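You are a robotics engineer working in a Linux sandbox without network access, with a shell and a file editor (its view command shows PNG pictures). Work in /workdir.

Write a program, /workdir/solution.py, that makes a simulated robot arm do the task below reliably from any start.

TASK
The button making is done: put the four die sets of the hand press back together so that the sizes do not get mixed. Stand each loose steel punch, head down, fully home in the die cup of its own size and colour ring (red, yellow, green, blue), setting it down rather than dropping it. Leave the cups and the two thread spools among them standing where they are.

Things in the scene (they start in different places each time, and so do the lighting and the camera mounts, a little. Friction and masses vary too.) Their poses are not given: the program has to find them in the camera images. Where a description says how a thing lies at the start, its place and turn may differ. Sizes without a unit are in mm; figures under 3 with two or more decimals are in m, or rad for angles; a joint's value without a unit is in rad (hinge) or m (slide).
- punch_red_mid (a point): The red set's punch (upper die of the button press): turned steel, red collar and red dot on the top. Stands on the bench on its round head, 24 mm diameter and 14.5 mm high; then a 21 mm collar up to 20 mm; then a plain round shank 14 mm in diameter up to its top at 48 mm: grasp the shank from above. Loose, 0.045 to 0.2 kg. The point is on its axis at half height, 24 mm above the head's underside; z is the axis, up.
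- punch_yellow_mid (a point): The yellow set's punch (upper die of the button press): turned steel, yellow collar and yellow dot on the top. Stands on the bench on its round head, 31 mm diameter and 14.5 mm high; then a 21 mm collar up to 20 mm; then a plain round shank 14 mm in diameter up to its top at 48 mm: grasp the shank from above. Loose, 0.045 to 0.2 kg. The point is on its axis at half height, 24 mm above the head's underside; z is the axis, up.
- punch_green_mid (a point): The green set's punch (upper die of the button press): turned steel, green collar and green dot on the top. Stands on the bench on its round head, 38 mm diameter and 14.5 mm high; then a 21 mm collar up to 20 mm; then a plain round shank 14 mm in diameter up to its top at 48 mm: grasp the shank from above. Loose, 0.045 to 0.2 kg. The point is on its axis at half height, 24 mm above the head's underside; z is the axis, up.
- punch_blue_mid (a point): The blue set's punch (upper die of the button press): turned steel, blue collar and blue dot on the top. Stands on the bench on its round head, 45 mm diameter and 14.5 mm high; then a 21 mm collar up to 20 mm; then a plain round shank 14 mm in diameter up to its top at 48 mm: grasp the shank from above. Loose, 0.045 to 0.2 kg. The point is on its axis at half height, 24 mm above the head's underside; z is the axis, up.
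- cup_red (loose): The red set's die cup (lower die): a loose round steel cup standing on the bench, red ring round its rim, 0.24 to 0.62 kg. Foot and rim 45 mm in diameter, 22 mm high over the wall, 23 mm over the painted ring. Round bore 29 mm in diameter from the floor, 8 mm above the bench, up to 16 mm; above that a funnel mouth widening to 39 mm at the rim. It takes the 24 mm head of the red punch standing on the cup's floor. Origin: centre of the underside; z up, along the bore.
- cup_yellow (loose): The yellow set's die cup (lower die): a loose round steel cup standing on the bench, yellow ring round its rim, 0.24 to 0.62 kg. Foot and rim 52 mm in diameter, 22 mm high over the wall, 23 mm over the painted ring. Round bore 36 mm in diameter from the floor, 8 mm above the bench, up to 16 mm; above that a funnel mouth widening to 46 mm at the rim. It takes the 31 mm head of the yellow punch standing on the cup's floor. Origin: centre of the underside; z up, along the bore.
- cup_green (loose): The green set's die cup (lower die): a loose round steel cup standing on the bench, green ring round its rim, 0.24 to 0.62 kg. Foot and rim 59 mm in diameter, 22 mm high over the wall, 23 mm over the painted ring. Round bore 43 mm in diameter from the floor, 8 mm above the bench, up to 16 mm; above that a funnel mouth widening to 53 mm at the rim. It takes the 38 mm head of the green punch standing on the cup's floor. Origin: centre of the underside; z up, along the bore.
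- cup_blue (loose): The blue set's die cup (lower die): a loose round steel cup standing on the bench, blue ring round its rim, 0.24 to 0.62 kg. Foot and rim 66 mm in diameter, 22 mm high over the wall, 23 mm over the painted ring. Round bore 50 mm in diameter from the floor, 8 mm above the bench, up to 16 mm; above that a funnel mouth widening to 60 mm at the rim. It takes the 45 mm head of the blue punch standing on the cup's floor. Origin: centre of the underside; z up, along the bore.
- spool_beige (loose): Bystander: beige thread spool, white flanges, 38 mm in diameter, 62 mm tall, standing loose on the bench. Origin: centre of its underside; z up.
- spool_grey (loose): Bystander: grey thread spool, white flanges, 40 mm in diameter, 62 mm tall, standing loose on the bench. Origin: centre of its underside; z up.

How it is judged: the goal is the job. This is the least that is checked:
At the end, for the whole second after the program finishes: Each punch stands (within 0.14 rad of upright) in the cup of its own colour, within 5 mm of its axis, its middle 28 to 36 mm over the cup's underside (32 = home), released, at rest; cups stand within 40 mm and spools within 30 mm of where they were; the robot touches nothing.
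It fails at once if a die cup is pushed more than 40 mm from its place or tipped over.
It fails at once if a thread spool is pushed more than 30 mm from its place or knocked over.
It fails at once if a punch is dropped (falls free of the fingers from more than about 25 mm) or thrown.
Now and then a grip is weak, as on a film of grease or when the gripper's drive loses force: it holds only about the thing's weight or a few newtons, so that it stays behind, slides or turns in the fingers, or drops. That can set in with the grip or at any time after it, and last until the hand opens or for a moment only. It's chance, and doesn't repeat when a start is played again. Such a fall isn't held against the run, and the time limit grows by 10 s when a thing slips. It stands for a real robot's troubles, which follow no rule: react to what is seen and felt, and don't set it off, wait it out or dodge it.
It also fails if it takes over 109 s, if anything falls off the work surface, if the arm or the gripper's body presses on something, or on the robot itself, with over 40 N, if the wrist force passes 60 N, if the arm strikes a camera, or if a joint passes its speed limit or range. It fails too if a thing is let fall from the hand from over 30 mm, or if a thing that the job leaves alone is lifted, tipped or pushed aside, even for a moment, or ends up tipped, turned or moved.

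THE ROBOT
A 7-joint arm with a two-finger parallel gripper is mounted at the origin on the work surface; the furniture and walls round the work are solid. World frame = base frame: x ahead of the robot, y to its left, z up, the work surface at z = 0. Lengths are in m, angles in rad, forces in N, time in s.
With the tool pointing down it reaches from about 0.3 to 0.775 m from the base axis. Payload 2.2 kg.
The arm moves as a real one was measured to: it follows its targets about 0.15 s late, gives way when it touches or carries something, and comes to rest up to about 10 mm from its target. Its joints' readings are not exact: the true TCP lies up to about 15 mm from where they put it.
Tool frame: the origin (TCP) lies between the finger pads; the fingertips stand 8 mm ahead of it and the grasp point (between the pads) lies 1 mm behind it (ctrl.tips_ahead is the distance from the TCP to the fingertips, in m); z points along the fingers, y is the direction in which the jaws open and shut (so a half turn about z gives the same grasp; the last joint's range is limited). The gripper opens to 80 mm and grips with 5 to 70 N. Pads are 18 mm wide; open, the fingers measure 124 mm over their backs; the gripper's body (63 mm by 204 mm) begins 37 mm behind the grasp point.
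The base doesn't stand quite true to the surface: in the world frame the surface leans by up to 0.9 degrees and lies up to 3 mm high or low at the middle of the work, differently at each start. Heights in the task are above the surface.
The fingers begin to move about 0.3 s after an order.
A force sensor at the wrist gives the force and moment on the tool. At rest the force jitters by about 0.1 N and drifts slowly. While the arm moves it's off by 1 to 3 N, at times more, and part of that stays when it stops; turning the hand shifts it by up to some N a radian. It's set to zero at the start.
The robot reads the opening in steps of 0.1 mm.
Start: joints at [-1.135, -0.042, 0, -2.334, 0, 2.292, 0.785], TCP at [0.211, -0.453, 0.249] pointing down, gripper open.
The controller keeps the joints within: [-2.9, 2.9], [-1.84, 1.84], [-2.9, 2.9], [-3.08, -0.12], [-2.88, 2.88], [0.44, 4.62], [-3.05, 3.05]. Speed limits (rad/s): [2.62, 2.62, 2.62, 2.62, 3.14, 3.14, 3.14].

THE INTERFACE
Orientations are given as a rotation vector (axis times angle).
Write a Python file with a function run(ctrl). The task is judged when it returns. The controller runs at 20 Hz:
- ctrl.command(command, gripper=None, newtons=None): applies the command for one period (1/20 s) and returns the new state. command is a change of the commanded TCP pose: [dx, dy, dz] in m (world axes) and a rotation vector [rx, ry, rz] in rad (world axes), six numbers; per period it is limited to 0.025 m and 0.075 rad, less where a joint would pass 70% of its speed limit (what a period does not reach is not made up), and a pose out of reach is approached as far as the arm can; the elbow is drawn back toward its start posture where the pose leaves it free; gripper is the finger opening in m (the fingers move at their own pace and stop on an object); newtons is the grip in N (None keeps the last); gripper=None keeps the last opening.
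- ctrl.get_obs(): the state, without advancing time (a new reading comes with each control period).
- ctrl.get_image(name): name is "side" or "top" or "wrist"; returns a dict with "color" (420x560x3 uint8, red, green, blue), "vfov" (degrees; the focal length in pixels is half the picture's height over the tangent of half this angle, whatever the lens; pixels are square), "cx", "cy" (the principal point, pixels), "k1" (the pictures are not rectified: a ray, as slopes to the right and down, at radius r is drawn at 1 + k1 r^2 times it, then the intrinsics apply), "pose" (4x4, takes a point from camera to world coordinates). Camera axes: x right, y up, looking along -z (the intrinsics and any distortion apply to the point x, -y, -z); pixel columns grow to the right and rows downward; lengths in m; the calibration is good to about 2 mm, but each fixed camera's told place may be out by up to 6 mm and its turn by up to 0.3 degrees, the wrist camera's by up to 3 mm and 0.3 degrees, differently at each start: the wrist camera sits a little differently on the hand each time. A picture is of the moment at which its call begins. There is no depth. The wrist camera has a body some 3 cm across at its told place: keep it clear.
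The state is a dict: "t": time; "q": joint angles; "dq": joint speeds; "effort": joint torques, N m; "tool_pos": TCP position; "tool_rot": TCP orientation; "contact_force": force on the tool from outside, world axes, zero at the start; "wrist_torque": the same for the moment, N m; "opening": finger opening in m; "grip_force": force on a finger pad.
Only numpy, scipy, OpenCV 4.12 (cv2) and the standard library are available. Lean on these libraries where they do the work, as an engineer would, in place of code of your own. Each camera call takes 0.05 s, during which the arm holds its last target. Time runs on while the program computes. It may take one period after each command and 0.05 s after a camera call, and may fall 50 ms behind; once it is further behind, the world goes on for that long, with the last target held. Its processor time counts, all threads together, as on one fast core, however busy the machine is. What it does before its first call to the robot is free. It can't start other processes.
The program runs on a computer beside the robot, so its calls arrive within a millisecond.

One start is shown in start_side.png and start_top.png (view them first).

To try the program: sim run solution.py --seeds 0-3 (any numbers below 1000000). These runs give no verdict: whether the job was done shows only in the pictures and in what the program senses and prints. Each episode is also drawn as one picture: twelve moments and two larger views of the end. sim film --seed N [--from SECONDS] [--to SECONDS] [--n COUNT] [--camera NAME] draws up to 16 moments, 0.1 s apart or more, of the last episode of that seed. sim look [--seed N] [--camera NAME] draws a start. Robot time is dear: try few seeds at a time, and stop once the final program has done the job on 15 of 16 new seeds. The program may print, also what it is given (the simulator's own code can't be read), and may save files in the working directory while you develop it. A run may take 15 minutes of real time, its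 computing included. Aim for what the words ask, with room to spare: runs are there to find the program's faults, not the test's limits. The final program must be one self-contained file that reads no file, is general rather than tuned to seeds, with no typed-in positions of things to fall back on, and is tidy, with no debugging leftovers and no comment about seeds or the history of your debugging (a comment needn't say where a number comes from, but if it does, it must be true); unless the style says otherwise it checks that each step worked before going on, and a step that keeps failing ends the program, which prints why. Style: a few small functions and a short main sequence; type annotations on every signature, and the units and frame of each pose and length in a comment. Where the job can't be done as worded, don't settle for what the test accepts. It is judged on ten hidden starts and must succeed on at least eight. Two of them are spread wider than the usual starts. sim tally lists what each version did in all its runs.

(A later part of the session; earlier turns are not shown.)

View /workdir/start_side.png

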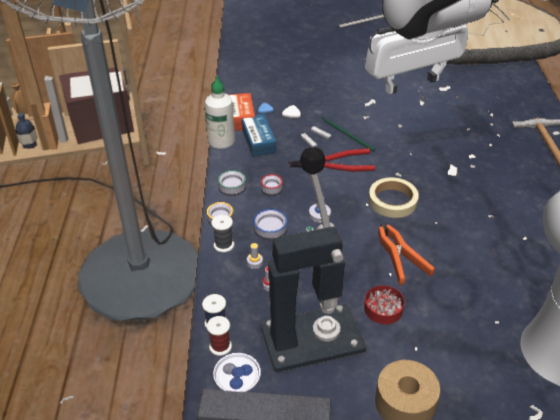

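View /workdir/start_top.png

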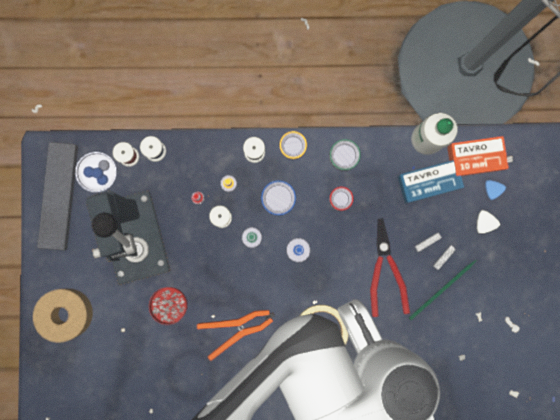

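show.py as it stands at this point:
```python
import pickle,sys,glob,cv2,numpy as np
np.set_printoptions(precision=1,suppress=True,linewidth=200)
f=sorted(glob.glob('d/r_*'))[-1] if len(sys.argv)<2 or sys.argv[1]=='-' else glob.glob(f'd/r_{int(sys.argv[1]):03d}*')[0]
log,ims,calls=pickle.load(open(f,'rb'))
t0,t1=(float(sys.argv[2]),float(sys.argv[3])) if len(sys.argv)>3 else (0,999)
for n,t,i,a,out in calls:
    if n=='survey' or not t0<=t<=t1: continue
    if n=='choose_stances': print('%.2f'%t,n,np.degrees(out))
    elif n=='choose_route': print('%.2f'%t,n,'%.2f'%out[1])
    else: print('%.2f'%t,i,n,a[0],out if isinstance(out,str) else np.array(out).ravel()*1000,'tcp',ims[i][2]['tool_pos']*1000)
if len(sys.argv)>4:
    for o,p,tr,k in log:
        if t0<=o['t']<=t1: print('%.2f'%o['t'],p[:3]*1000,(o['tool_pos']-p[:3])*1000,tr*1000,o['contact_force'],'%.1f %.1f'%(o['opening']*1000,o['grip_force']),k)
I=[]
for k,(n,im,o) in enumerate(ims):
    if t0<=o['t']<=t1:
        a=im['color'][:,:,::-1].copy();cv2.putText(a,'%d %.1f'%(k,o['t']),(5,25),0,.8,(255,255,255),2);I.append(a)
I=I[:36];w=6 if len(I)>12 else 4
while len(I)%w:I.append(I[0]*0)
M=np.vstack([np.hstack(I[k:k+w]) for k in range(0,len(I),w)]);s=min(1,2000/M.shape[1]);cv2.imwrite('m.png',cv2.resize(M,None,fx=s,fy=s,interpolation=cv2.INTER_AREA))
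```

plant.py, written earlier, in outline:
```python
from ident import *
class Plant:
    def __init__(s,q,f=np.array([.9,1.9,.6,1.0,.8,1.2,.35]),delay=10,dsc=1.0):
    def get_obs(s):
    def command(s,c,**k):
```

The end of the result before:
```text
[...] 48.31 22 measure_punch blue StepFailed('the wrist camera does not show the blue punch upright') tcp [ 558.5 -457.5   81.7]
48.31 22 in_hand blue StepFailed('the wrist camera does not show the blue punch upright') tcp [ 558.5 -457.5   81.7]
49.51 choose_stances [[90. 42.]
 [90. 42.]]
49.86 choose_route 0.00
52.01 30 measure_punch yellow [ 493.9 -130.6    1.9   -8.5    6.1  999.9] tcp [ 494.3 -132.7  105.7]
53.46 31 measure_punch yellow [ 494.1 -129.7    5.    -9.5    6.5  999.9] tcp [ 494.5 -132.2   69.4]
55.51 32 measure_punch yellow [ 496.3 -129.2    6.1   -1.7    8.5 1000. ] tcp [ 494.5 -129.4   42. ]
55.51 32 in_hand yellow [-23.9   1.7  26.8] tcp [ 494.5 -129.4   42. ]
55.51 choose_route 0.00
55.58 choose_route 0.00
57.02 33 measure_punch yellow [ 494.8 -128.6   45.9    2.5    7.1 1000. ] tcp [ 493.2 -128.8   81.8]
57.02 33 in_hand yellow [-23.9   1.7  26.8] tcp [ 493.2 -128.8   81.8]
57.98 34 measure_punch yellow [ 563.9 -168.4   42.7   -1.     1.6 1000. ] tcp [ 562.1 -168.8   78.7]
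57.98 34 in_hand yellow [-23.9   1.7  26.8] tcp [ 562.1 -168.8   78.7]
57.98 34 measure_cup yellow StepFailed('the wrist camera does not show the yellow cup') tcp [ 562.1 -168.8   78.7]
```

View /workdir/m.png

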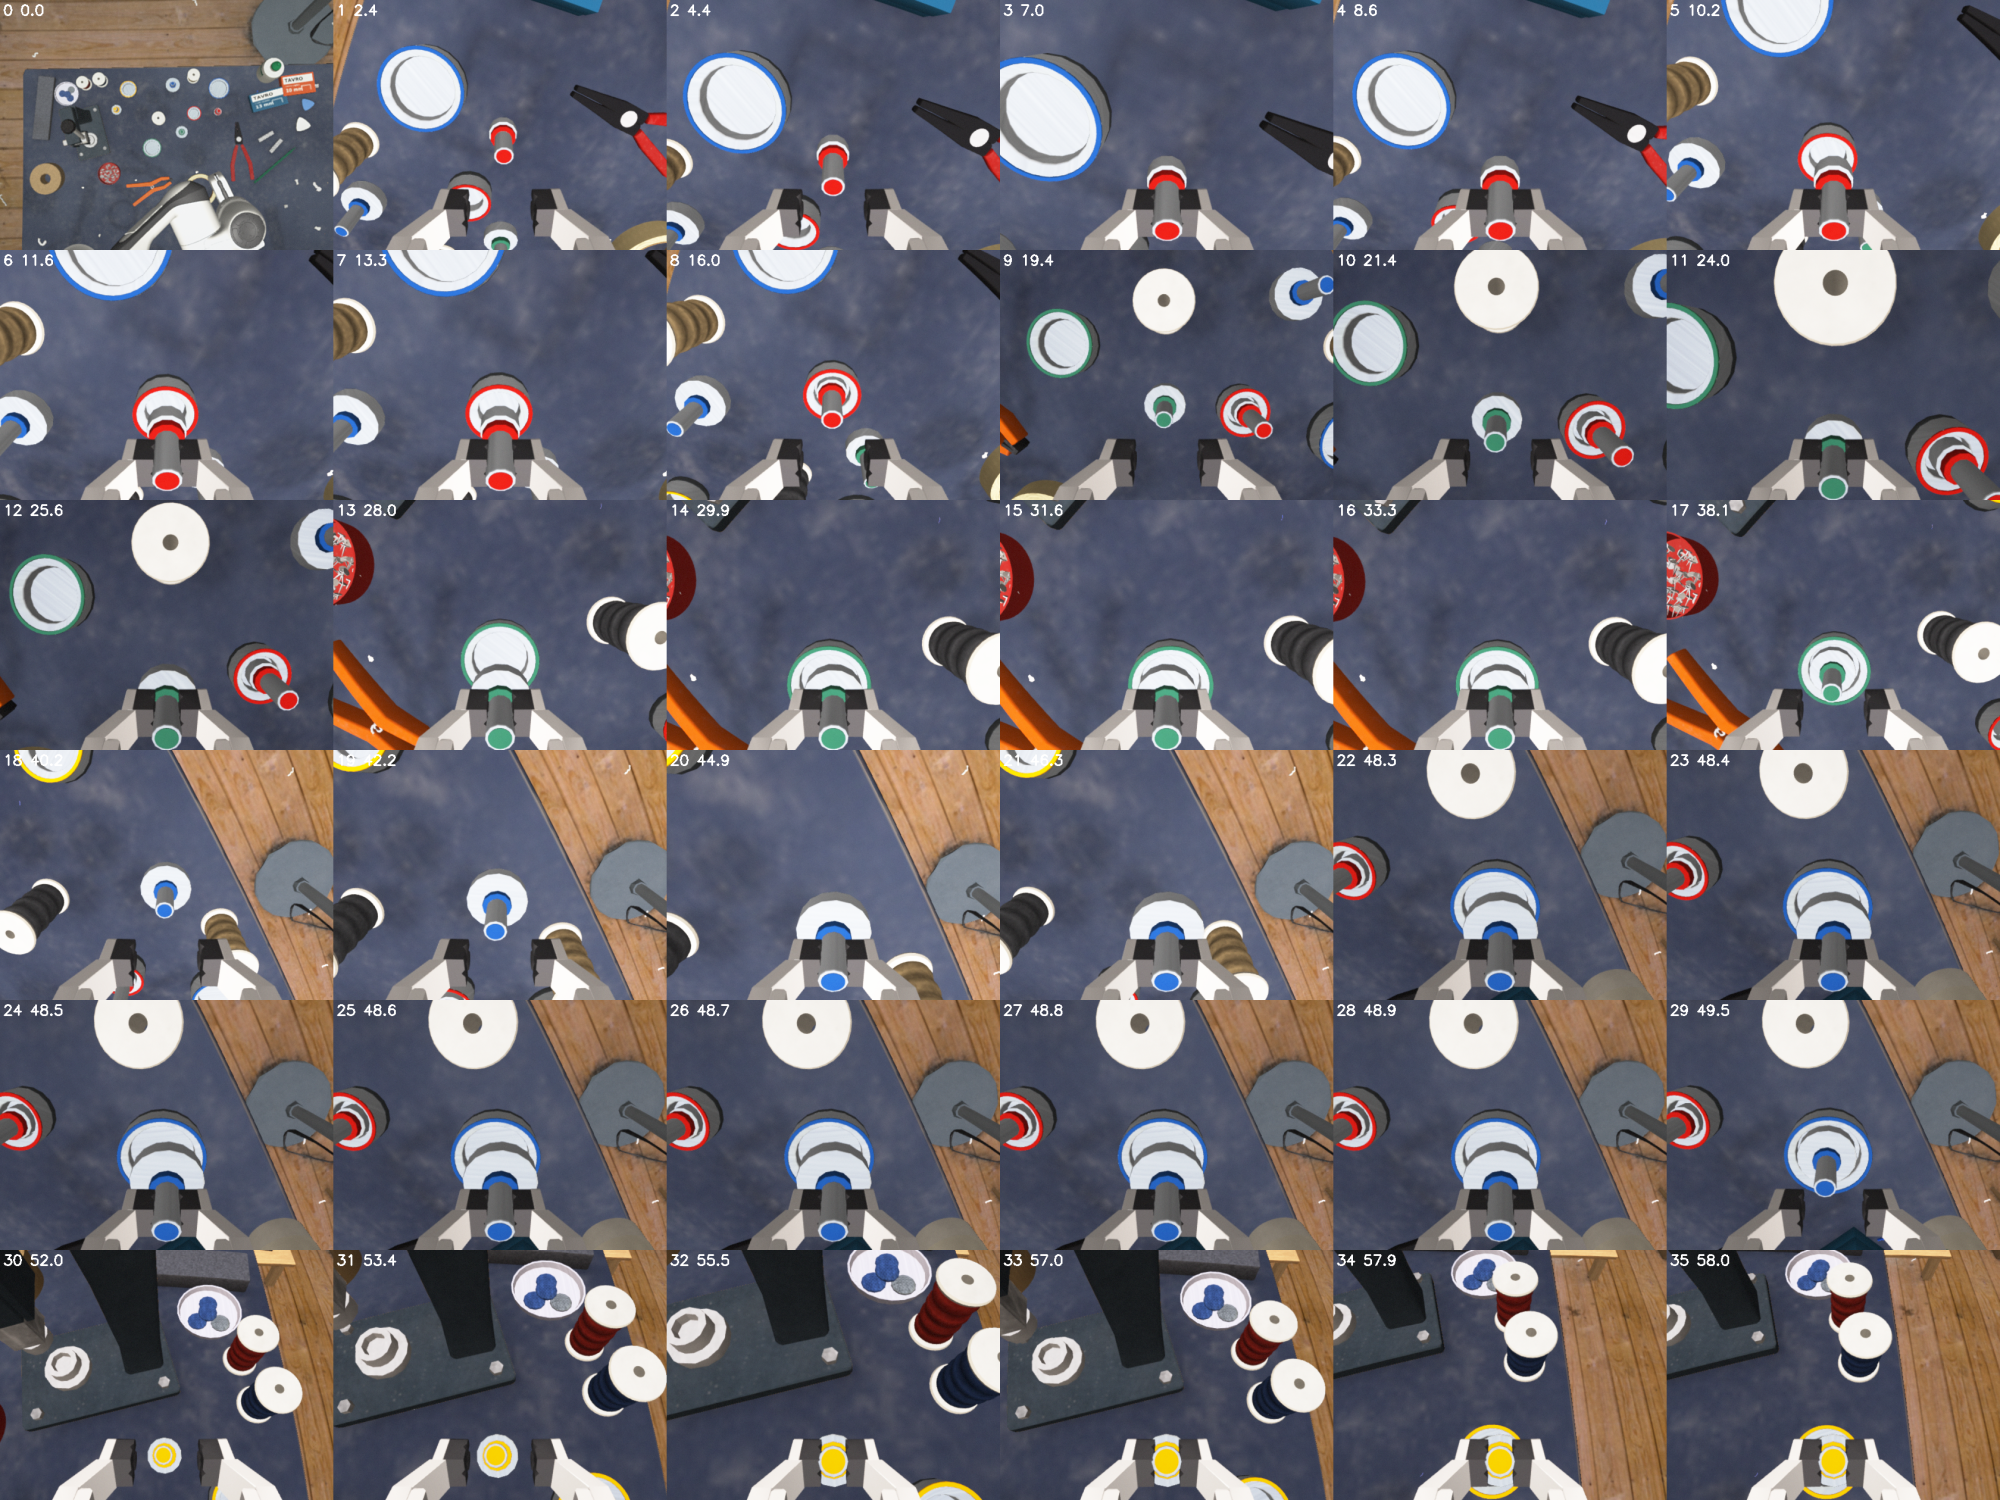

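```bash
cd /workdir; python3 show.py - 28.0 31.0 1 | grep -v meas; cat > fit2.py <<'E'
from plant import *
from multiprocessing import Pool
def ld(n):
    log,_,_=pickle.load(open(glob.glob(f'd/r_{n:03d}*')[0],'rb'));return [(o,p[:3]+t[:3],R.from_rotvec(t[3:])*orientation(p)) for o,p,t,k in log]
L2,L3=ld(2),ld(3)
SEG=[[l for l in L2 if a<l[0]['t']<b] for a,b in ((0,6),(13,19),(27,33))]+[[l for l in L3 if a<l[0]['t']<b] for a,b in ((0,6),(17,23),(26,33),(39,44),(50,54))]
def res(x,delay,S):
    out=[]
    for L in S:
        P=Plant(L[0][0]['q'],x[:7],delay,x[7]);tl=L[0][0]['t']-.05
        for i,(o,p,r) in enumerate(L):
            while o['t']-tl>.08: P.command(np.zeros(6));tl+=.05
            tl=o['t'];m=P.command(np.r_[p-P.p,(r*P.r.inv()).as_rotvec()])
            if i>12: out.append(np.r_[m['tool_pos']-o['tool_pos'],.15*(R.from_rotvec(m['tool_rot'])*R.from_rotvec(o['tool_rot']).inv()).as_rotvec()])
    return np.ravel(out)*1000
def go(a):
    d,k=a;r=least_squares(res,[.9,1.3,.9,.85,1.05,1.2,.3,1.1],args=(d,SEG[:3] if k==0 else SEG[3:]),diff_step=.03,max_nfev=5,loss='soft_l1');return a,r.x,r.fun.reshape(-1,6).std(0)
if __name__=='__main__':
    for r in Pool(4).imap(go,[(d,k) for k in (0,1) for d in (10,14,18,22)]): print(*r)
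E
OMP_NUM_THREADS=1 python3 fit2.py
```

```text
28.04 13 in_hand green [-12.1   1.7  31.5] tcp [ 367.8 -247.5   80.3]
29.94 14 in_hand green [-12.2   1.8  31.7] tcp [ 377.3 -237.3   66.9]
28.09 [ 369.9 -244.2   80.7] [-2.3  2.2 -2.6] [  0.7   3.    3.1 -12.1 -14.7   4.5] [-0.6 -0.  -0.2] 13.1 40.0 {}
28.14 [ 370.6 -243.    78.4] [-2.2  2.8 -0.5] [ 3.4 -2.7  1.1 37.2  0.3 -0.7] [-0.   1.  -0.7] 13.1 40.0 {}
28.19 [ 371.5 -241.3   75.2] [-2.3  1.6  3. ] [ 3.3 -4.3  0.4 23.1 -6.6 -5.3] [ 0.1  0.9 -1.5] 13.1 40.0 {}
28.24 [ 372.6 -239.5   71.7] [-2.4 -0.9  7.1] [  3.8  -4.5  -1.4  -1.3 -17.3  -8.8] [ 0.1  0.9 -1.2] 13.1 40.0 {}
28.29 [ 373.5 -237.9   68.5] [-2.  -4.1 10.8] [  4.1  -3.   -2.3  -4.5 -16.5  -6.5] [ 0.6 -1.  -0.4] 13.1 40.0 {}
28.34 [ 374.2 -236.7   66.1] [-2.1 -5.5 12.1] [  4.1  -1.2  -3.9  -6.2 -14.9  -3.5] [ 0.4 -0.2  0.1] 13.1 40.0 {}
28.39 [ 374.5 -236.2   65.2] [-2.6 -5.  10.4] [  3.5   0.3  -5.  -10.1 -14.1  -4.1] [-1.1 -0.9 -0.5] 13.1 40.0 {}
28.44 [ 374.5 -236.2   65.2] [-2.7 -3.1  6.6] [  4.    0.7  -5.6 -14.6 -10.9  -0.7] [-1.2 -0.9 -0.7] 13.1 40.0 {}
28.49 [ 374.5 -236.2   65.2] [-2.3 -0.9  2.3] [  4.6   0.5  -5.5 -17.7  -9.3   2.3] [ 0.5 -0.7 -0.9] 13.1 40.0 {}
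28.54 [ 374.5 -236.2   65.2] [-1.8  1.3 -1.6] [  4.5  -0.6  -4.7 -18.7  -8.6   2.8] [ 0.3  0.  -1.7] 13.1 40.0 {}
28.59 [ 374.5 -236.2   65.2] [-1.1  3.  -4.6] [ 1.8 -1.2  2.8 -3.1 -4.7  2.1] [-0.  -0.1 -2.9] 13.1 40.0 {}
28.64 [ 374.5 -236.2   65.2] [-0.3  3.9 -6. ] [-0.3 -2.1  8.  20.1  2.2  1.9] [-0.2  0.3 -3.1] 13.1 40.0 {}
28.69 [ 374.5 -236.2   65.2] [ 0.4  3.4 -5.5] [-1.1 -3.   9.  21.5  1.2 -0.1] [-1.1  1.1 -3. ] 13.1 40.0 {}
28.74 [ 374.5 -236.2   65.2] [ 1.4  1.4 -3.9] [-2.  -2.7  9.2 20.8  1.2 -0.5] [ 0.7  1.2 -2.2] 13.1 40.0 {}
28.79 [ 374.5 -236.2   65.2] [ 2.  -0.9 -1.7] [-3.7 -0.8  8.9 18.8  0.4 -0. ] [ 0.2 -0.9 -0.7] 13.1 40.0 {}
28.84 [ 374.5 -236.2   65.2] [ 1.9 -2.8  0.4] [-4.2  1.4  7.8 10.8 -3.   0.9] [ 1.  -1.1 -0.6] 13.1 40.0 {}
28.89 [ 374.5 -236.2   65.2] [ 1.3 -3.7  1.9] [ -3.    2.5   4.4 -18.  -15.9  -0.5] [-0.7 -1.4 -0.9] 13.1 40.0 {}
28.94 [ 374.5 -236.2   65.2] [ 0.6 -3.6  2.4] [ -1.2   2.9   0.2 -22.4 -17.6   0.3] [ 0.4 -0.4 -0.1] 13.1 40.0 {}
28.99 [ 374.5 -236.2   65.2] [-0.6 -2.   1.8] [ -0.1   2.7  -2.2 -20.8 -16.1   1.6] [-0.3  0.3 -0.2] 13.1 40.0 {}
29.04 [ 374.5 -236.2   65.2] [-1.7 -0.   0.5] [  1.7   0.9  -3.1 -18.9 -13.6   3.6] [-0.5  0.5 -1.9] 13.1 40.0 {}
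29.09 [ 374.5 -236.2   65.2] [-2.5  1.9 -0.5] [ 3.6 -1.4 -2.1  2.5 -2.7  7.9] [ 0.  -0.3 -1.6] 13.1 40.0 {}
29.14 [ 374.5 -236.2   65.2] [-2.4  3.1 -1.2] [ 3.5 -2.7 -0.1 27.2  8.4 10.4] [-0.7  0.4 -1.5] 13.1 40.0 {}
29.19 [ 374.5 -236.2   65.2] [-1.5  3.  -1.2] [ 3.  -3.8  1.  28.2  7.1  8.6] [-0.4  0.7 -1.6] 13.1 40.0 {}
29.24 [ 374.5 -236.2   65.2] [-0.1  1.9 -0.6] [ 2.2 -3.9  2.  27.8  6.7  8. ] [ 0.3  0.4 -1.3] 13.1 40.0 {}
29.29 [ 374.5 -236.2   65.2] [1.3 0.3 0.5] [ 0.8 -2.8  2.5 20.2  3.7  7.6] [-0.1 -0.5 -1.4] 13.1 40.0 {}
29.34 [ 374.5 -236.2   65.2] [ 2.2 -1.3  1.5] [ -1.5  -0.9   1.2 -20.1 -13.1   4. ] [ 0.5 -0.9 -0.5] 13.1 40.0 {}
29.39 [ 374.5 -236.2   65.2] [ 2.3 -2.4  1.8] [ -2.2   0.8   0.7 -26.  -16.5   4.5] [ 0.2 -1.4 -0.5] 13.1 40.0 {}
29.44 [ 374.5 -236.2   65.2] [ 1.4 -2.1  1.3] [ -2.2   1.8   0.5 -25.9 -17.1   4.5] [ 0.9 -0.2 -1. ] 13.1 40.0 {}
29.49 [ 374.5 -236.2   65.2] [-0.2 -1.3  0.1] [ -1.7   1.8   0.7 -25.7 -16.9   2.7] [ 0.8 -0.2 -1.9] 13.1 40.0 {}
29.54 [ 374.5 -236.2   65.2] [-1.9 -0.  -1.2] [ -0.2   1.    1.7  -8.3 -10.    1.7] [-0.6  0.3 -1.5] 13.1 40.0 {}
29.59 [ 374.5 -236.2   65.2] [-3.   1.2 -2.1] [ 2.4 -0.5  3.4 26.3  3.7  3.4] [-1.   0.2 -2.6] 13.1 40.0 {}
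29.64 [ 374.5 -236.2   65.2] [-3.   1.6 -2.2] [ 3.  -1.5  4.  27.5  3.9  2.8] [-0.2  0.4 -1.7] 13.1 40.0 {}
29.69 [ 374.5 -236.2   65.2] [-1.9  1.1 -1.5] [ 3.  -1.9  4.1 27.8  3.6  2.3] [-0.2 -0.1 -2. ] 13.1 40.0 {}
29.74 [ 374.5 -236.2   65.2] [ 0.1  0.4 -0.2] [ 2.6 -1.6  3.8 27.3  3.7  2.1] [ 0.2  0.  -1.2] 13.1 40.0 {}
29.79 [ 374.5 -236.2   65.2] [ 2.1 -0.4  1.1] [ 0.3 -0.8  2.4 -0.9 -6.5 -1.3] [ 0.7 -0.9 -0.8] 13.1 40.0 {}
29.84 [ 374.5 -236.2   65.2] [ 3.2 -1.2  1.9] [ -2.    0.3   1.1 -24.5 -14.9  -4.3] [ 0.8 -1.1 -0.9] 13.1 40.0 {}
29.89 [ 374.5 -236.2   65.2] [ 2.9 -1.   1.7] [ -2.7   0.8   0.6 -25.  -14.6  -4.4] [-0.  -0.8 -1.1] 13.1 40.0 {}
29.99 [ 374.4 -236.1   65.6] [-0.6 -0.1 -0.9] [ -3.    1.    1.6 -26.5 -14.9  -5. ] [-0.9  0.4 -1.8] 13.1 40.0 {}
30.04 [ 374.3 -236.    66.3] [-2.4  0.4 -2.9] [-0.8  0.7  6.5 18.5  2.8  0.6] [-1.1  0.3 -1.4] 13.1 40.0 {}
30.09 [ 374.3 -235.9   66.7] [-3.4  0.7 -3.9] [ 1.8 -0.4  7.1 23.9  3.   0.6] [-2.5  0.6 -2.4] 13.1 40.0 {}
30.14 [ 374.3 -235.9   66.7] [-2.9  0.6 -3.5] [ 2.5 -0.7  7.5 24.5  2.5  0.8] [-1.3 -0.1 -2.1] 13.1 40.0 {}
30.19 [ 374.3 -235.9   66.7] [-1.   0.  -2.2] [ 2.4 -0.6  7.6 24.3  2.4  0.7] [ 0.3  0.1 -2.1] 13.1 40.0 {}
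30.24 [ 374.3 -235.9   66.7] [ 1.3 -0.8 -0.6] [ 0.2  0.5  7.8 19.5  2.2  0. ] [ 0.1 -0.8 -1.8] 13.1 40.0 {}
30.29 [ 374.3 -235.9   66.7] [ 3.2 -1.5  0.8] [ -2.6   1.6   6.  -14.5  -9.9  -4.3] [ 0.3 -0.2 -0.7] 13.1 40.0 {}
30.34 [ 374.3 -235.9   66.7] [ 3.8 -1.8  1.4] [ -3.4   1.6   4.2 -28.  -14.8  -6.5] [ 0.4 -0.9 -0.9] 13.1 40.0 {}
30.39 [ 374.3 -235.9   66.7] [ 2.8 -1.2  1.1] [ -3.6   1.8   3.2 -27.5 -14.   -6.8] [ 0.5 -0.6 -0.8] 13.1 40.0 {}
30.44 [ 374.3 -235.9   66.7] [ 0.9 -0.4  0.1] [ -3.    1.4   2.5 -27.  -14.2  -7. ] [ 0.1 -0.8 -0.9] 13.1 40.0 {}
30.49 [ 374.3 -235.9   66.7] [-1.2  0.4 -1.3] [ -1.6   0.8   2.9 -13.8  -9.7  -5.3] [-0.6 -0.4 -1.1] 13.1 40.0 {}
30.54 [ 374.3 -235.9   66.7] [-2.7  1.1 -2.3] [ 1.2 -0.4  4.8 24.6  4.  -1. ] [-0.8 -0.5 -1.5] 13.1 40.0 {}
30.59 [ 374.3 -235.9   66.7] [-3.1  1.4 -2.5] [ 2.5 -1.2  5.3 27.4  3.5 -1. ] [-0.5 -0.1 -2.2] 13.1 40.0 {}
30.64 [ 374.3 -235.9   66.7] [-2.1  0.9 -1.9] [ 2.9 -1.4  5.6 27.4  3.  -1.1] [-1.4 -0.6 -1.9] 13.1 40.0 {}
30.69 [ 374.3 -235.9   66.7] [-0.2  0.2 -0.7] [ 2.5 -1.2  5.3 27.1  3.1 -1.3] [-1.3 -0.9 -1.8] 13.1 40.0 {}
30.74 [ 374.3 -235.9   66.7] [ 1.7 -0.8  0.7] [ 0.3 -0.2  4.1  3.3 -5.5 -4.1] [-0.5 -0.3 -1.1] 13.1 40.0 {}
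30.79 [ 374.3 -235.9   66.7] [ 3.  -1.6  1.6] [ -1.9   0.9   2.6 -24.8 -15.8  -7.4] [ 0.9 -0.3 -0.7] 13.1 40.0 {}
30.84 [ 374.3 -235.9   66.7] [ 2.9 -1.6  1.5] [ -2.6   1.6   2.1 -25.4 -15.6  -7.6] [ 1.4 -0.4 -1.2] 13.1 40.0 {}
30.89 [ 374.3 -235.9   66.7] [ 1.6 -1.   0.7] [ -2.7   1.6   2.  -26.  -15.2  -6.8] [ 0.6 -0.1 -0.7] 13.1 40.0 {}
30.94 [ 374.3 -235.9   66.7] [-0.3 -0.2 -0.6] [ -2.3   1.3   2.4 -26.7 -14.1  -3.7] [ 0.1  0.5 -0.9] 13.1 40.0 {}
30.99 [ 374.3 -235.9   66.7] [-2.   0.7 -1.9] [-0.2  0.4  4.4  8.4  0.9  3.8] [-0.2  0.4 -2. ] 13.1 40.0 {}
(10, 0) [0.337  1.2131 1.2435 0.8457 0.8971 1.4038 0.364  1.2246] [1.594  0.9019 1.1123 0.6113 0.6577 0.3457]
(14, 0) [0.4799 1.2421 1.2165 0.9421 0.898  1.4288 0.3808 1.049 ] [1.2891 0.7133 1.0441 0.6324 0.6298 0.2698]
(18, 0) [0.7761 1.4067 1.1209 0.9705 0.8718 1.4406 0.3961 0.8667] [1.1388 0.7089 1.4002 0.6964 0.5918 0.2573]
(22, 0) [0.9046 1.5973 1.0962 1.0598 0.8831 1.4261 0.4134 0.6809] [1.0727 0.9215 2.0376 0.7613 0.5934 0.2964]
(10, 1) [0.7312 1.9456 1.1436 0.5219 1.0455 1.2357 0.3681 1.2356] [1.1551 1.7231 1.5249 0.7987 0.6101 0.3189]
(14, 1) [0.7213 2.     1.1473 0.5433 1.0869 1.2814 0.3885 1.0634] [0.998  1.3694 1.5813 0.687  0.554  0.2622]
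(18, 1) [0.7667 2.0927 1.166  0.5809 1.1224 1.3518 0.4024 0.8976] [1.0516 1.1659 1.9304 0.6382 0.5549 0.2854]
(22, 1) [0.8159 2.25   1.0688 0.6169 1.1468 1.3537 0.4161 0.7293] [1.3298 1.2815 2.4612 0.6727 0.5855 0.3745]
```

```bash
cd /workdir; cat > tune.py <<'E'
from plant import *
from collections import deque
from multiprocessing import Pool
import itertools
FT=np.array([.75,1.65,1.1,.75,1.0,1.35,.38])
def trial(par,fr,delay,dsc,far):
    g,eps,kp,ki,gfb,acc=par
    P=Plant(np.array([-1.1,.6,.3,-1.85,.3,2.43,-1.0]) if far else np.array([-.8,.2,.1,-2.4,.1,2.6,-.5]),fr,delay,dsc);o=P.get_obs()
    e=P.r.as_euler('ZYX');pose=np.r_[P.p,e[0],-e[1]];H=deque([pose]*5,5);trim=np.zeros(6);S=np.zeros(7);lat=[];T=[];E=[]
    def step(ps):
        nonlocal o,trim,pose,S
        d=np.r_[ps[:3]-pose[:3],(orientation(ps)*orientation(pose).inv()).as_rotvec()]
        pose=ps;H.append(ps);r=R.from_rotvec(o['tool_rot'])
        err=lambda x:np.r_[x[:3]-o['tool_pos'],(orientation(x)*r.inv()).as_rotvec()]
        J=jac(o['q']);Ji=np.linalg.pinv(J);K=np.diag(KQ)+J.T@(KX[:,None]*J);late=err(H[0])
        slow=np.linalg.norm((ps-H[0])*[1,1,1,.2,.2])<.01
        trim=trim+ki*late if slow else trim*.9
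        S=np.clip(S+(Ji@(d+gfb*late*slow)+(np.eye(7)-Ji@J)@(.027*np.array([0,1,1,1,1,1,0])*(P.q0-o['q'])))/eps,-1,1)
        off=J@np.linalg.solve(K,g*FT*S)+trim+kp*late
        o=P.command(np.r_[ps[:3]+off[:3]-P.p,(R.from_rotvec(off[3:])*orientation(ps)*P.r.inv()).as_rotvec()])
    def move(d,sec,vert=False):
        a=pose.copy();m=0;sec=max(sec,np.sqrt(6*np.linalg.norm(d[:3])/acc))
        for t in np.linspace(0,1,int(sec/.05)+2)[1:]:
            step(a+np.array(d)*t*t*(3-2*t));m=max(m,np.linalg.norm(o['tool_pos'][:2]-a[:2]))
        for n in range(20):
            b=o['tool_pos'];step(pose);m=max(m,np.linalg.norm(o['tool_pos'][:2]-a[:2]))
            if np.linalg.norm(o['tool_pos']-pose[:3])<.0015 and np.linalg.norm(o['tool_pos']-b)<.0004:break
        T.append(n*.05+sec);E.append(np.linalg.norm(o['tool_pos']-pose[:3])*1000)
        if vert: lat.append(m*1000)
    move([0,0,0,0,0],.5);T.clear();E.clear()
    for d in([0,-.015,-.03,0,0],):
        move(d,.45);move([0,0,-.03,0,0],.5,1);move([0,0,.04,0,0],.5,1);move([-.03,.12,0,.6,-.1],1.3);move([.005,0,-.012,0,0],.3);move([-.002,.001,0,0,0],.2);move([0,0,-.02,0,0],1,1);move([0,0,.045,0,0],.6,1)
    X=[]
    for i in range(20): step(pose);X.append(o['tool_pos'])
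    return np.mean(T),np.mean(E),np.max(E),np.mean(lat),np.max(lat),np.ptp(X,axis=0).max()*1000
def ev(par):
    g=np.random.default_rng(0);r=np.array([trial(par,FT*g.uniform(.65,1.35,7),d,s,i%2) for i,(d,s) in enumerate([(14,1.05),(18,.88),(16,.95),(14,1.05),(18,.88),(16,.95)])]);return par,r.mean(0),r.max(0)
if __name__=='__main__':
    G=[(0,1,0,.13,0,.6)]+list(itertools.product((.7,.9),(.001,.003),(0,.25),(.04,.08),(0,.1,.3),(.6,)))
    for par,a,b in Pool(4).imap(ev,G): print(par,a.round(2),b.round(2))
E
OMP_NUM_THREADS=1 python3 tune.py
```

```text
(0, 1, 0, 0.13, 0, 0.6) [1.31 1.52 3.03 6.89 9.61 0.92] [ 1.35  1.86  3.42  7.74 10.48  1.73]
(0.7, 0.001, 0, 0.04, 0, 0.6) [1.02 1.08 1.75 3.11 4.91 0.82] [1.27 1.6  2.65 3.69 5.36 0.96]
(0.7, 0.001, 0, 0.04, 0.1, 0.6) [0.98 1.   1.47 3.23 4.96 0.86] [1.14 1.24 1.58 3.71 5.63 2.12]
(0.7, 0.001, 0, 0.04, 0.3, 0.6) [0.97 1.01 1.5  3.32 5.04 0.85] [1.11 1.24 1.76 3.72 5.66 1.94]
(0.7, 0.001, 0, 0.08, 0, 0.6) [1.14 1.35 2.06 3.25 4.77 0.92] [1.44 1.91 2.83 3.75 5.82 1.63]
(0.7, 0.001, 0, 0.08, 0.1, 0.6) [1.05 1.01 1.46 3.44 5.14 0.92] [1.14 1.08 1.63 3.88 5.79 2.13]
(0.7, 0.001, 0, 0.08, 0.3, 0.6) [1.04 1.02 1.61 3.56 5.25 0.83] [1.11 1.21 1.88 4.23 5.85 2.  ]
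(0.7, 0.001, 0.25, 0.04, 0, 0.6) [1.18 1.44 2.15 2.73 4.28 0.43] [1.32 2.   2.88 3.39 4.79 0.69]
(0.7, 0.001, 0.25, 0.04, 0.1, 0.6) [1.05 0.98 1.45 2.99 4.29 0.47] [1.09 1.19 1.5  3.45 5.03 0.71]
(0.7, 0.001, 0.25, 0.04, 0.3, 0.6) [1.04 0.98 1.45 3.04 4.35 0.56] [1.11 1.16 1.58 3.47 5.07 1.08]
(0.7, 0.001, 0.25, 0.08, 0, 0.6) [1.24 1.66 2.49 2.98 4.2  0.79] [1.51 2.57 3.36 3.29 5.22 1.2 ]
(0.7, 0.001, 0.25, 0.08, 0.1, 0.6) [1.09 0.99 1.54 3.14 4.45 0.82] [1.16 1.16 2.05 3.65 5.17 1.12]
(0.7, 0.001, 0.25, 0.08, 0.3, 0.6) [1.07 0.98 1.53 3.15 4.49 0.75] [1.12 1.13 2.06 3.7  5.18 1.1 ]
(0.7, 0.003, 0, 0.04, 0, 0.6) [1.04 1.11 1.9  3.19 4.74 0.58] [1.32 1.69 2.69 3.68 5.4  0.84]
(0.7, 0.003, 0, 0.04, 0.1, 0.6) [1.04 0.99 1.56 3.36 4.85 0.66] [1.27 1.3  1.74 3.77 5.42 2.01]
(0.7, 0.003, 0, 0.04, 0.3, 0.6) [0.99 1.03 1.53 3.38 4.85 0.74] [1.11 1.28 1.85 3.81 5.44 2.07]
(0.7, 0.003, 0, 0.08, 0, 0.6) [1.14 1.38 2.16 3.59 4.88 0.86] [1.44 2.03 3.03 3.83 5.87 1.57]
(0.7, 0.003, 0, 0.08, 0.1, 0.6) [1.1  1.01 1.55 3.53 5.04 1.01] [1.29 1.12 1.79 4.18 5.79 2.24]
(0.7, 0.003, 0, 0.08, 0.3, 0.6) [1.06 0.98 1.58 3.58 5.04 0.84] [1.15 1.09 1.88 4.21 5.8  1.97]
(0.7, 0.003, 0.25, 0.04, 0, 0.6) [1.23 1.46 2.46 2.99 4.13 0.27] [1.34 1.97 2.97 3.53 4.71 0.62]
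(0.7, 0.003, 0.25, 0.04, 0.1, 0.6) [1.11 0.96 1.44 3.08 4.24 0.53] [1.23 1.13 1.7  3.49 4.85 0.88]
(0.7, 0.003, 0.25, 0.04, 0.3, 0.6) [1.06 1.   1.48 3.11 4.25 0.48] [1.11 1.23 1.75 3.56 4.83 0.8 ]
(0.7, 0.003, 0.25, 0.08, 0, 0.6) [1.26 1.69 2.56 3.27 4.36 0.68] [1.52 2.53 3.51 3.62 5.12 1.03]
(0.7, 0.003, 0.25, 0.08, 0.1, 0.6) [1.17 1.09 1.75 3.21 4.42 1.02] [1.29 1.39 2.25 3.74 5.07 1.53]
(0.7, 0.003, 0.25, 0.08, 0.3, 0.6) [1.11 1.   1.56 3.22 4.39 0.76] [1.17 1.13 2.06 3.72 5.1  1.02]
(0.9, 0.001, 0, 0.04, 0, 0.6) [1.32 1.87 2.92 2.49 3.68 0.51] [1.61 3.14 4.31 2.87 4.88 0.93]
(0.9, 0.001, 0, 0.04, 0.1, 0.6) [1.11 1.02 1.45 2.52 3.92 0.97] [1.3  1.22 1.5  2.86 4.99 1.46]
(0.9, 0.001, 0, 0.04, 0.3, 0.6) [1.06 1.06 1.46 2.56 3.97 1.  ] [1.18 1.14 1.49 2.91 4.77 1.41]
(0.9, 0.001, 0, 0.08, 0, 0.6) [1.31 2.24 4.09 3.12 3.89 1.45] [1.52 3.87 7.   3.69 4.7  3.32]
(0.9, 0.001, 0, 0.08, 0.1, 0.6) [1.14 0.99 1.47 2.63 3.97 1.1 ] [1.32 1.25 1.5  3.09 5.02 2.13]
(0.9, 0.001, 0, 0.08, 0.3, 0.6) [1.11 0.97 1.45 2.65 4.01 1.27] [1.27 1.14 1.5  3.26 4.92 1.69]
(0.9, 0.001, 0.25, 0.04, 0, 0.6) [1.36 2.15 3.15 2.34 3.26 0.29] [1.61 3.36 4.47 2.56 4.64 0.61]
(0.9, 0.001, 0.25, 0.04, 0.1, 0.6) [1.14 0.94 1.39 2.36 3.52 1.12] [1.36 1.2  1.48 2.64 4.59 2.37]
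(0.9, 0.001, 0.25, 0.04, 0.3, 0.6) [1.1  1.   1.44 2.37 3.56 1.21] [1.28 1.13 1.5  2.68 4.47 1.82]
(0.9, 0.001, 0.25, 0.08, 0, 0.6) [1.38 2.5  3.98 2.75 3.52 1.23] [1.61 3.85 6.1  3.33 4.11 2.25]
(0.9, 0.001, 0.25, 0.08, 0.1, 0.6) [1.21 1.02 1.55 2.44 3.52 1.56] [1.42 1.17 1.93 2.81 4.58 2.76]
(0.9, 0.001, 0.25, 0.08, 0.3, 0.6) [1.15 1.03 1.47 2.45 3.61 1.24] [1.32 1.16 1.78 2.99 4.5  1.94]
(0.9, 0.003, 0, 0.04, 0, 0.6) [1.3  1.86 3.27 2.62 3.53 0.44] [1.61 3.08 4.63 2.94 4.22 0.7 ]
(0.9, 0.003, 0, 0.04, 0.1, 0.6) [1.18 1.14 1.76 2.62 3.7  1.51] [1.42 1.64 2.52 2.92 4.39 2.62]
(0.9, 0.003, 0, 0.04, 0.3, 0.6) [1.15 1.01 1.46 2.57 3.69 0.9 ] [1.29 1.21 1.49 2.97 4.32 1.14]
(0.9, 0.003, 0, 0.08, 0, 0.6) [1.35 2.29 4.32 3.29 3.94 1.36] [1.61 3.79 7.2  3.58 4.36 3.15]
(0.9, 0.003, 0, 0.08, 0.1, 0.6) [1.24 1.39 2.08 2.74 3.66 2.03] [1.44 2.22 3.35 3.28 4.54 3.96]
(0.9, 0.003, 0, 0.08, 0.3, 0.6) [1.18 1.01 1.57 2.71 3.73 1.41] [1.31 1.27 2.1  3.32 4.32 2.13]
(0.9, 0.003, 0.25, 0.04, 0, 0.6) [1.35 2.18 3.42 2.5  3.22 0.31] [1.61 3.24 4.5  2.69 4.01 0.56]
(0.9, 0.003, 0.25, 0.04, 0.1, 0.6) [1.24 1.24 1.91 2.45 3.27 1.37] [1.43 1.86 2.98 2.68 4.13 2.38]
(0.9, 0.003, 0.25, 0.04, 0.3, 0.6) [1.15 0.99 1.39 2.4  3.36 1.19] [1.34 1.11 1.47 2.74 4.17 2.3 ]
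(0.9, 0.003, 0.25, 0.08, 0, 0.6) [1.4  2.62 4.27 2.94 3.96 1.1 ] [1.61 3.83 6.51 3.34 4.52 2.21]
(0.9, 0.003, 0.25, 0.08, 0.1, 0.6) [1.31 1.57 2.5  2.56 3.3  2.28] [1.5  2.33 3.19 2.93 4.1  2.83]
(0.9, 0.003, 0.25, 0.08, 0.3, 0.6) [1.21 1.12 1.63 2.48 3.33 1.6 ] [1.4  1.24 1.98 2.9  3.98 2.52]
```

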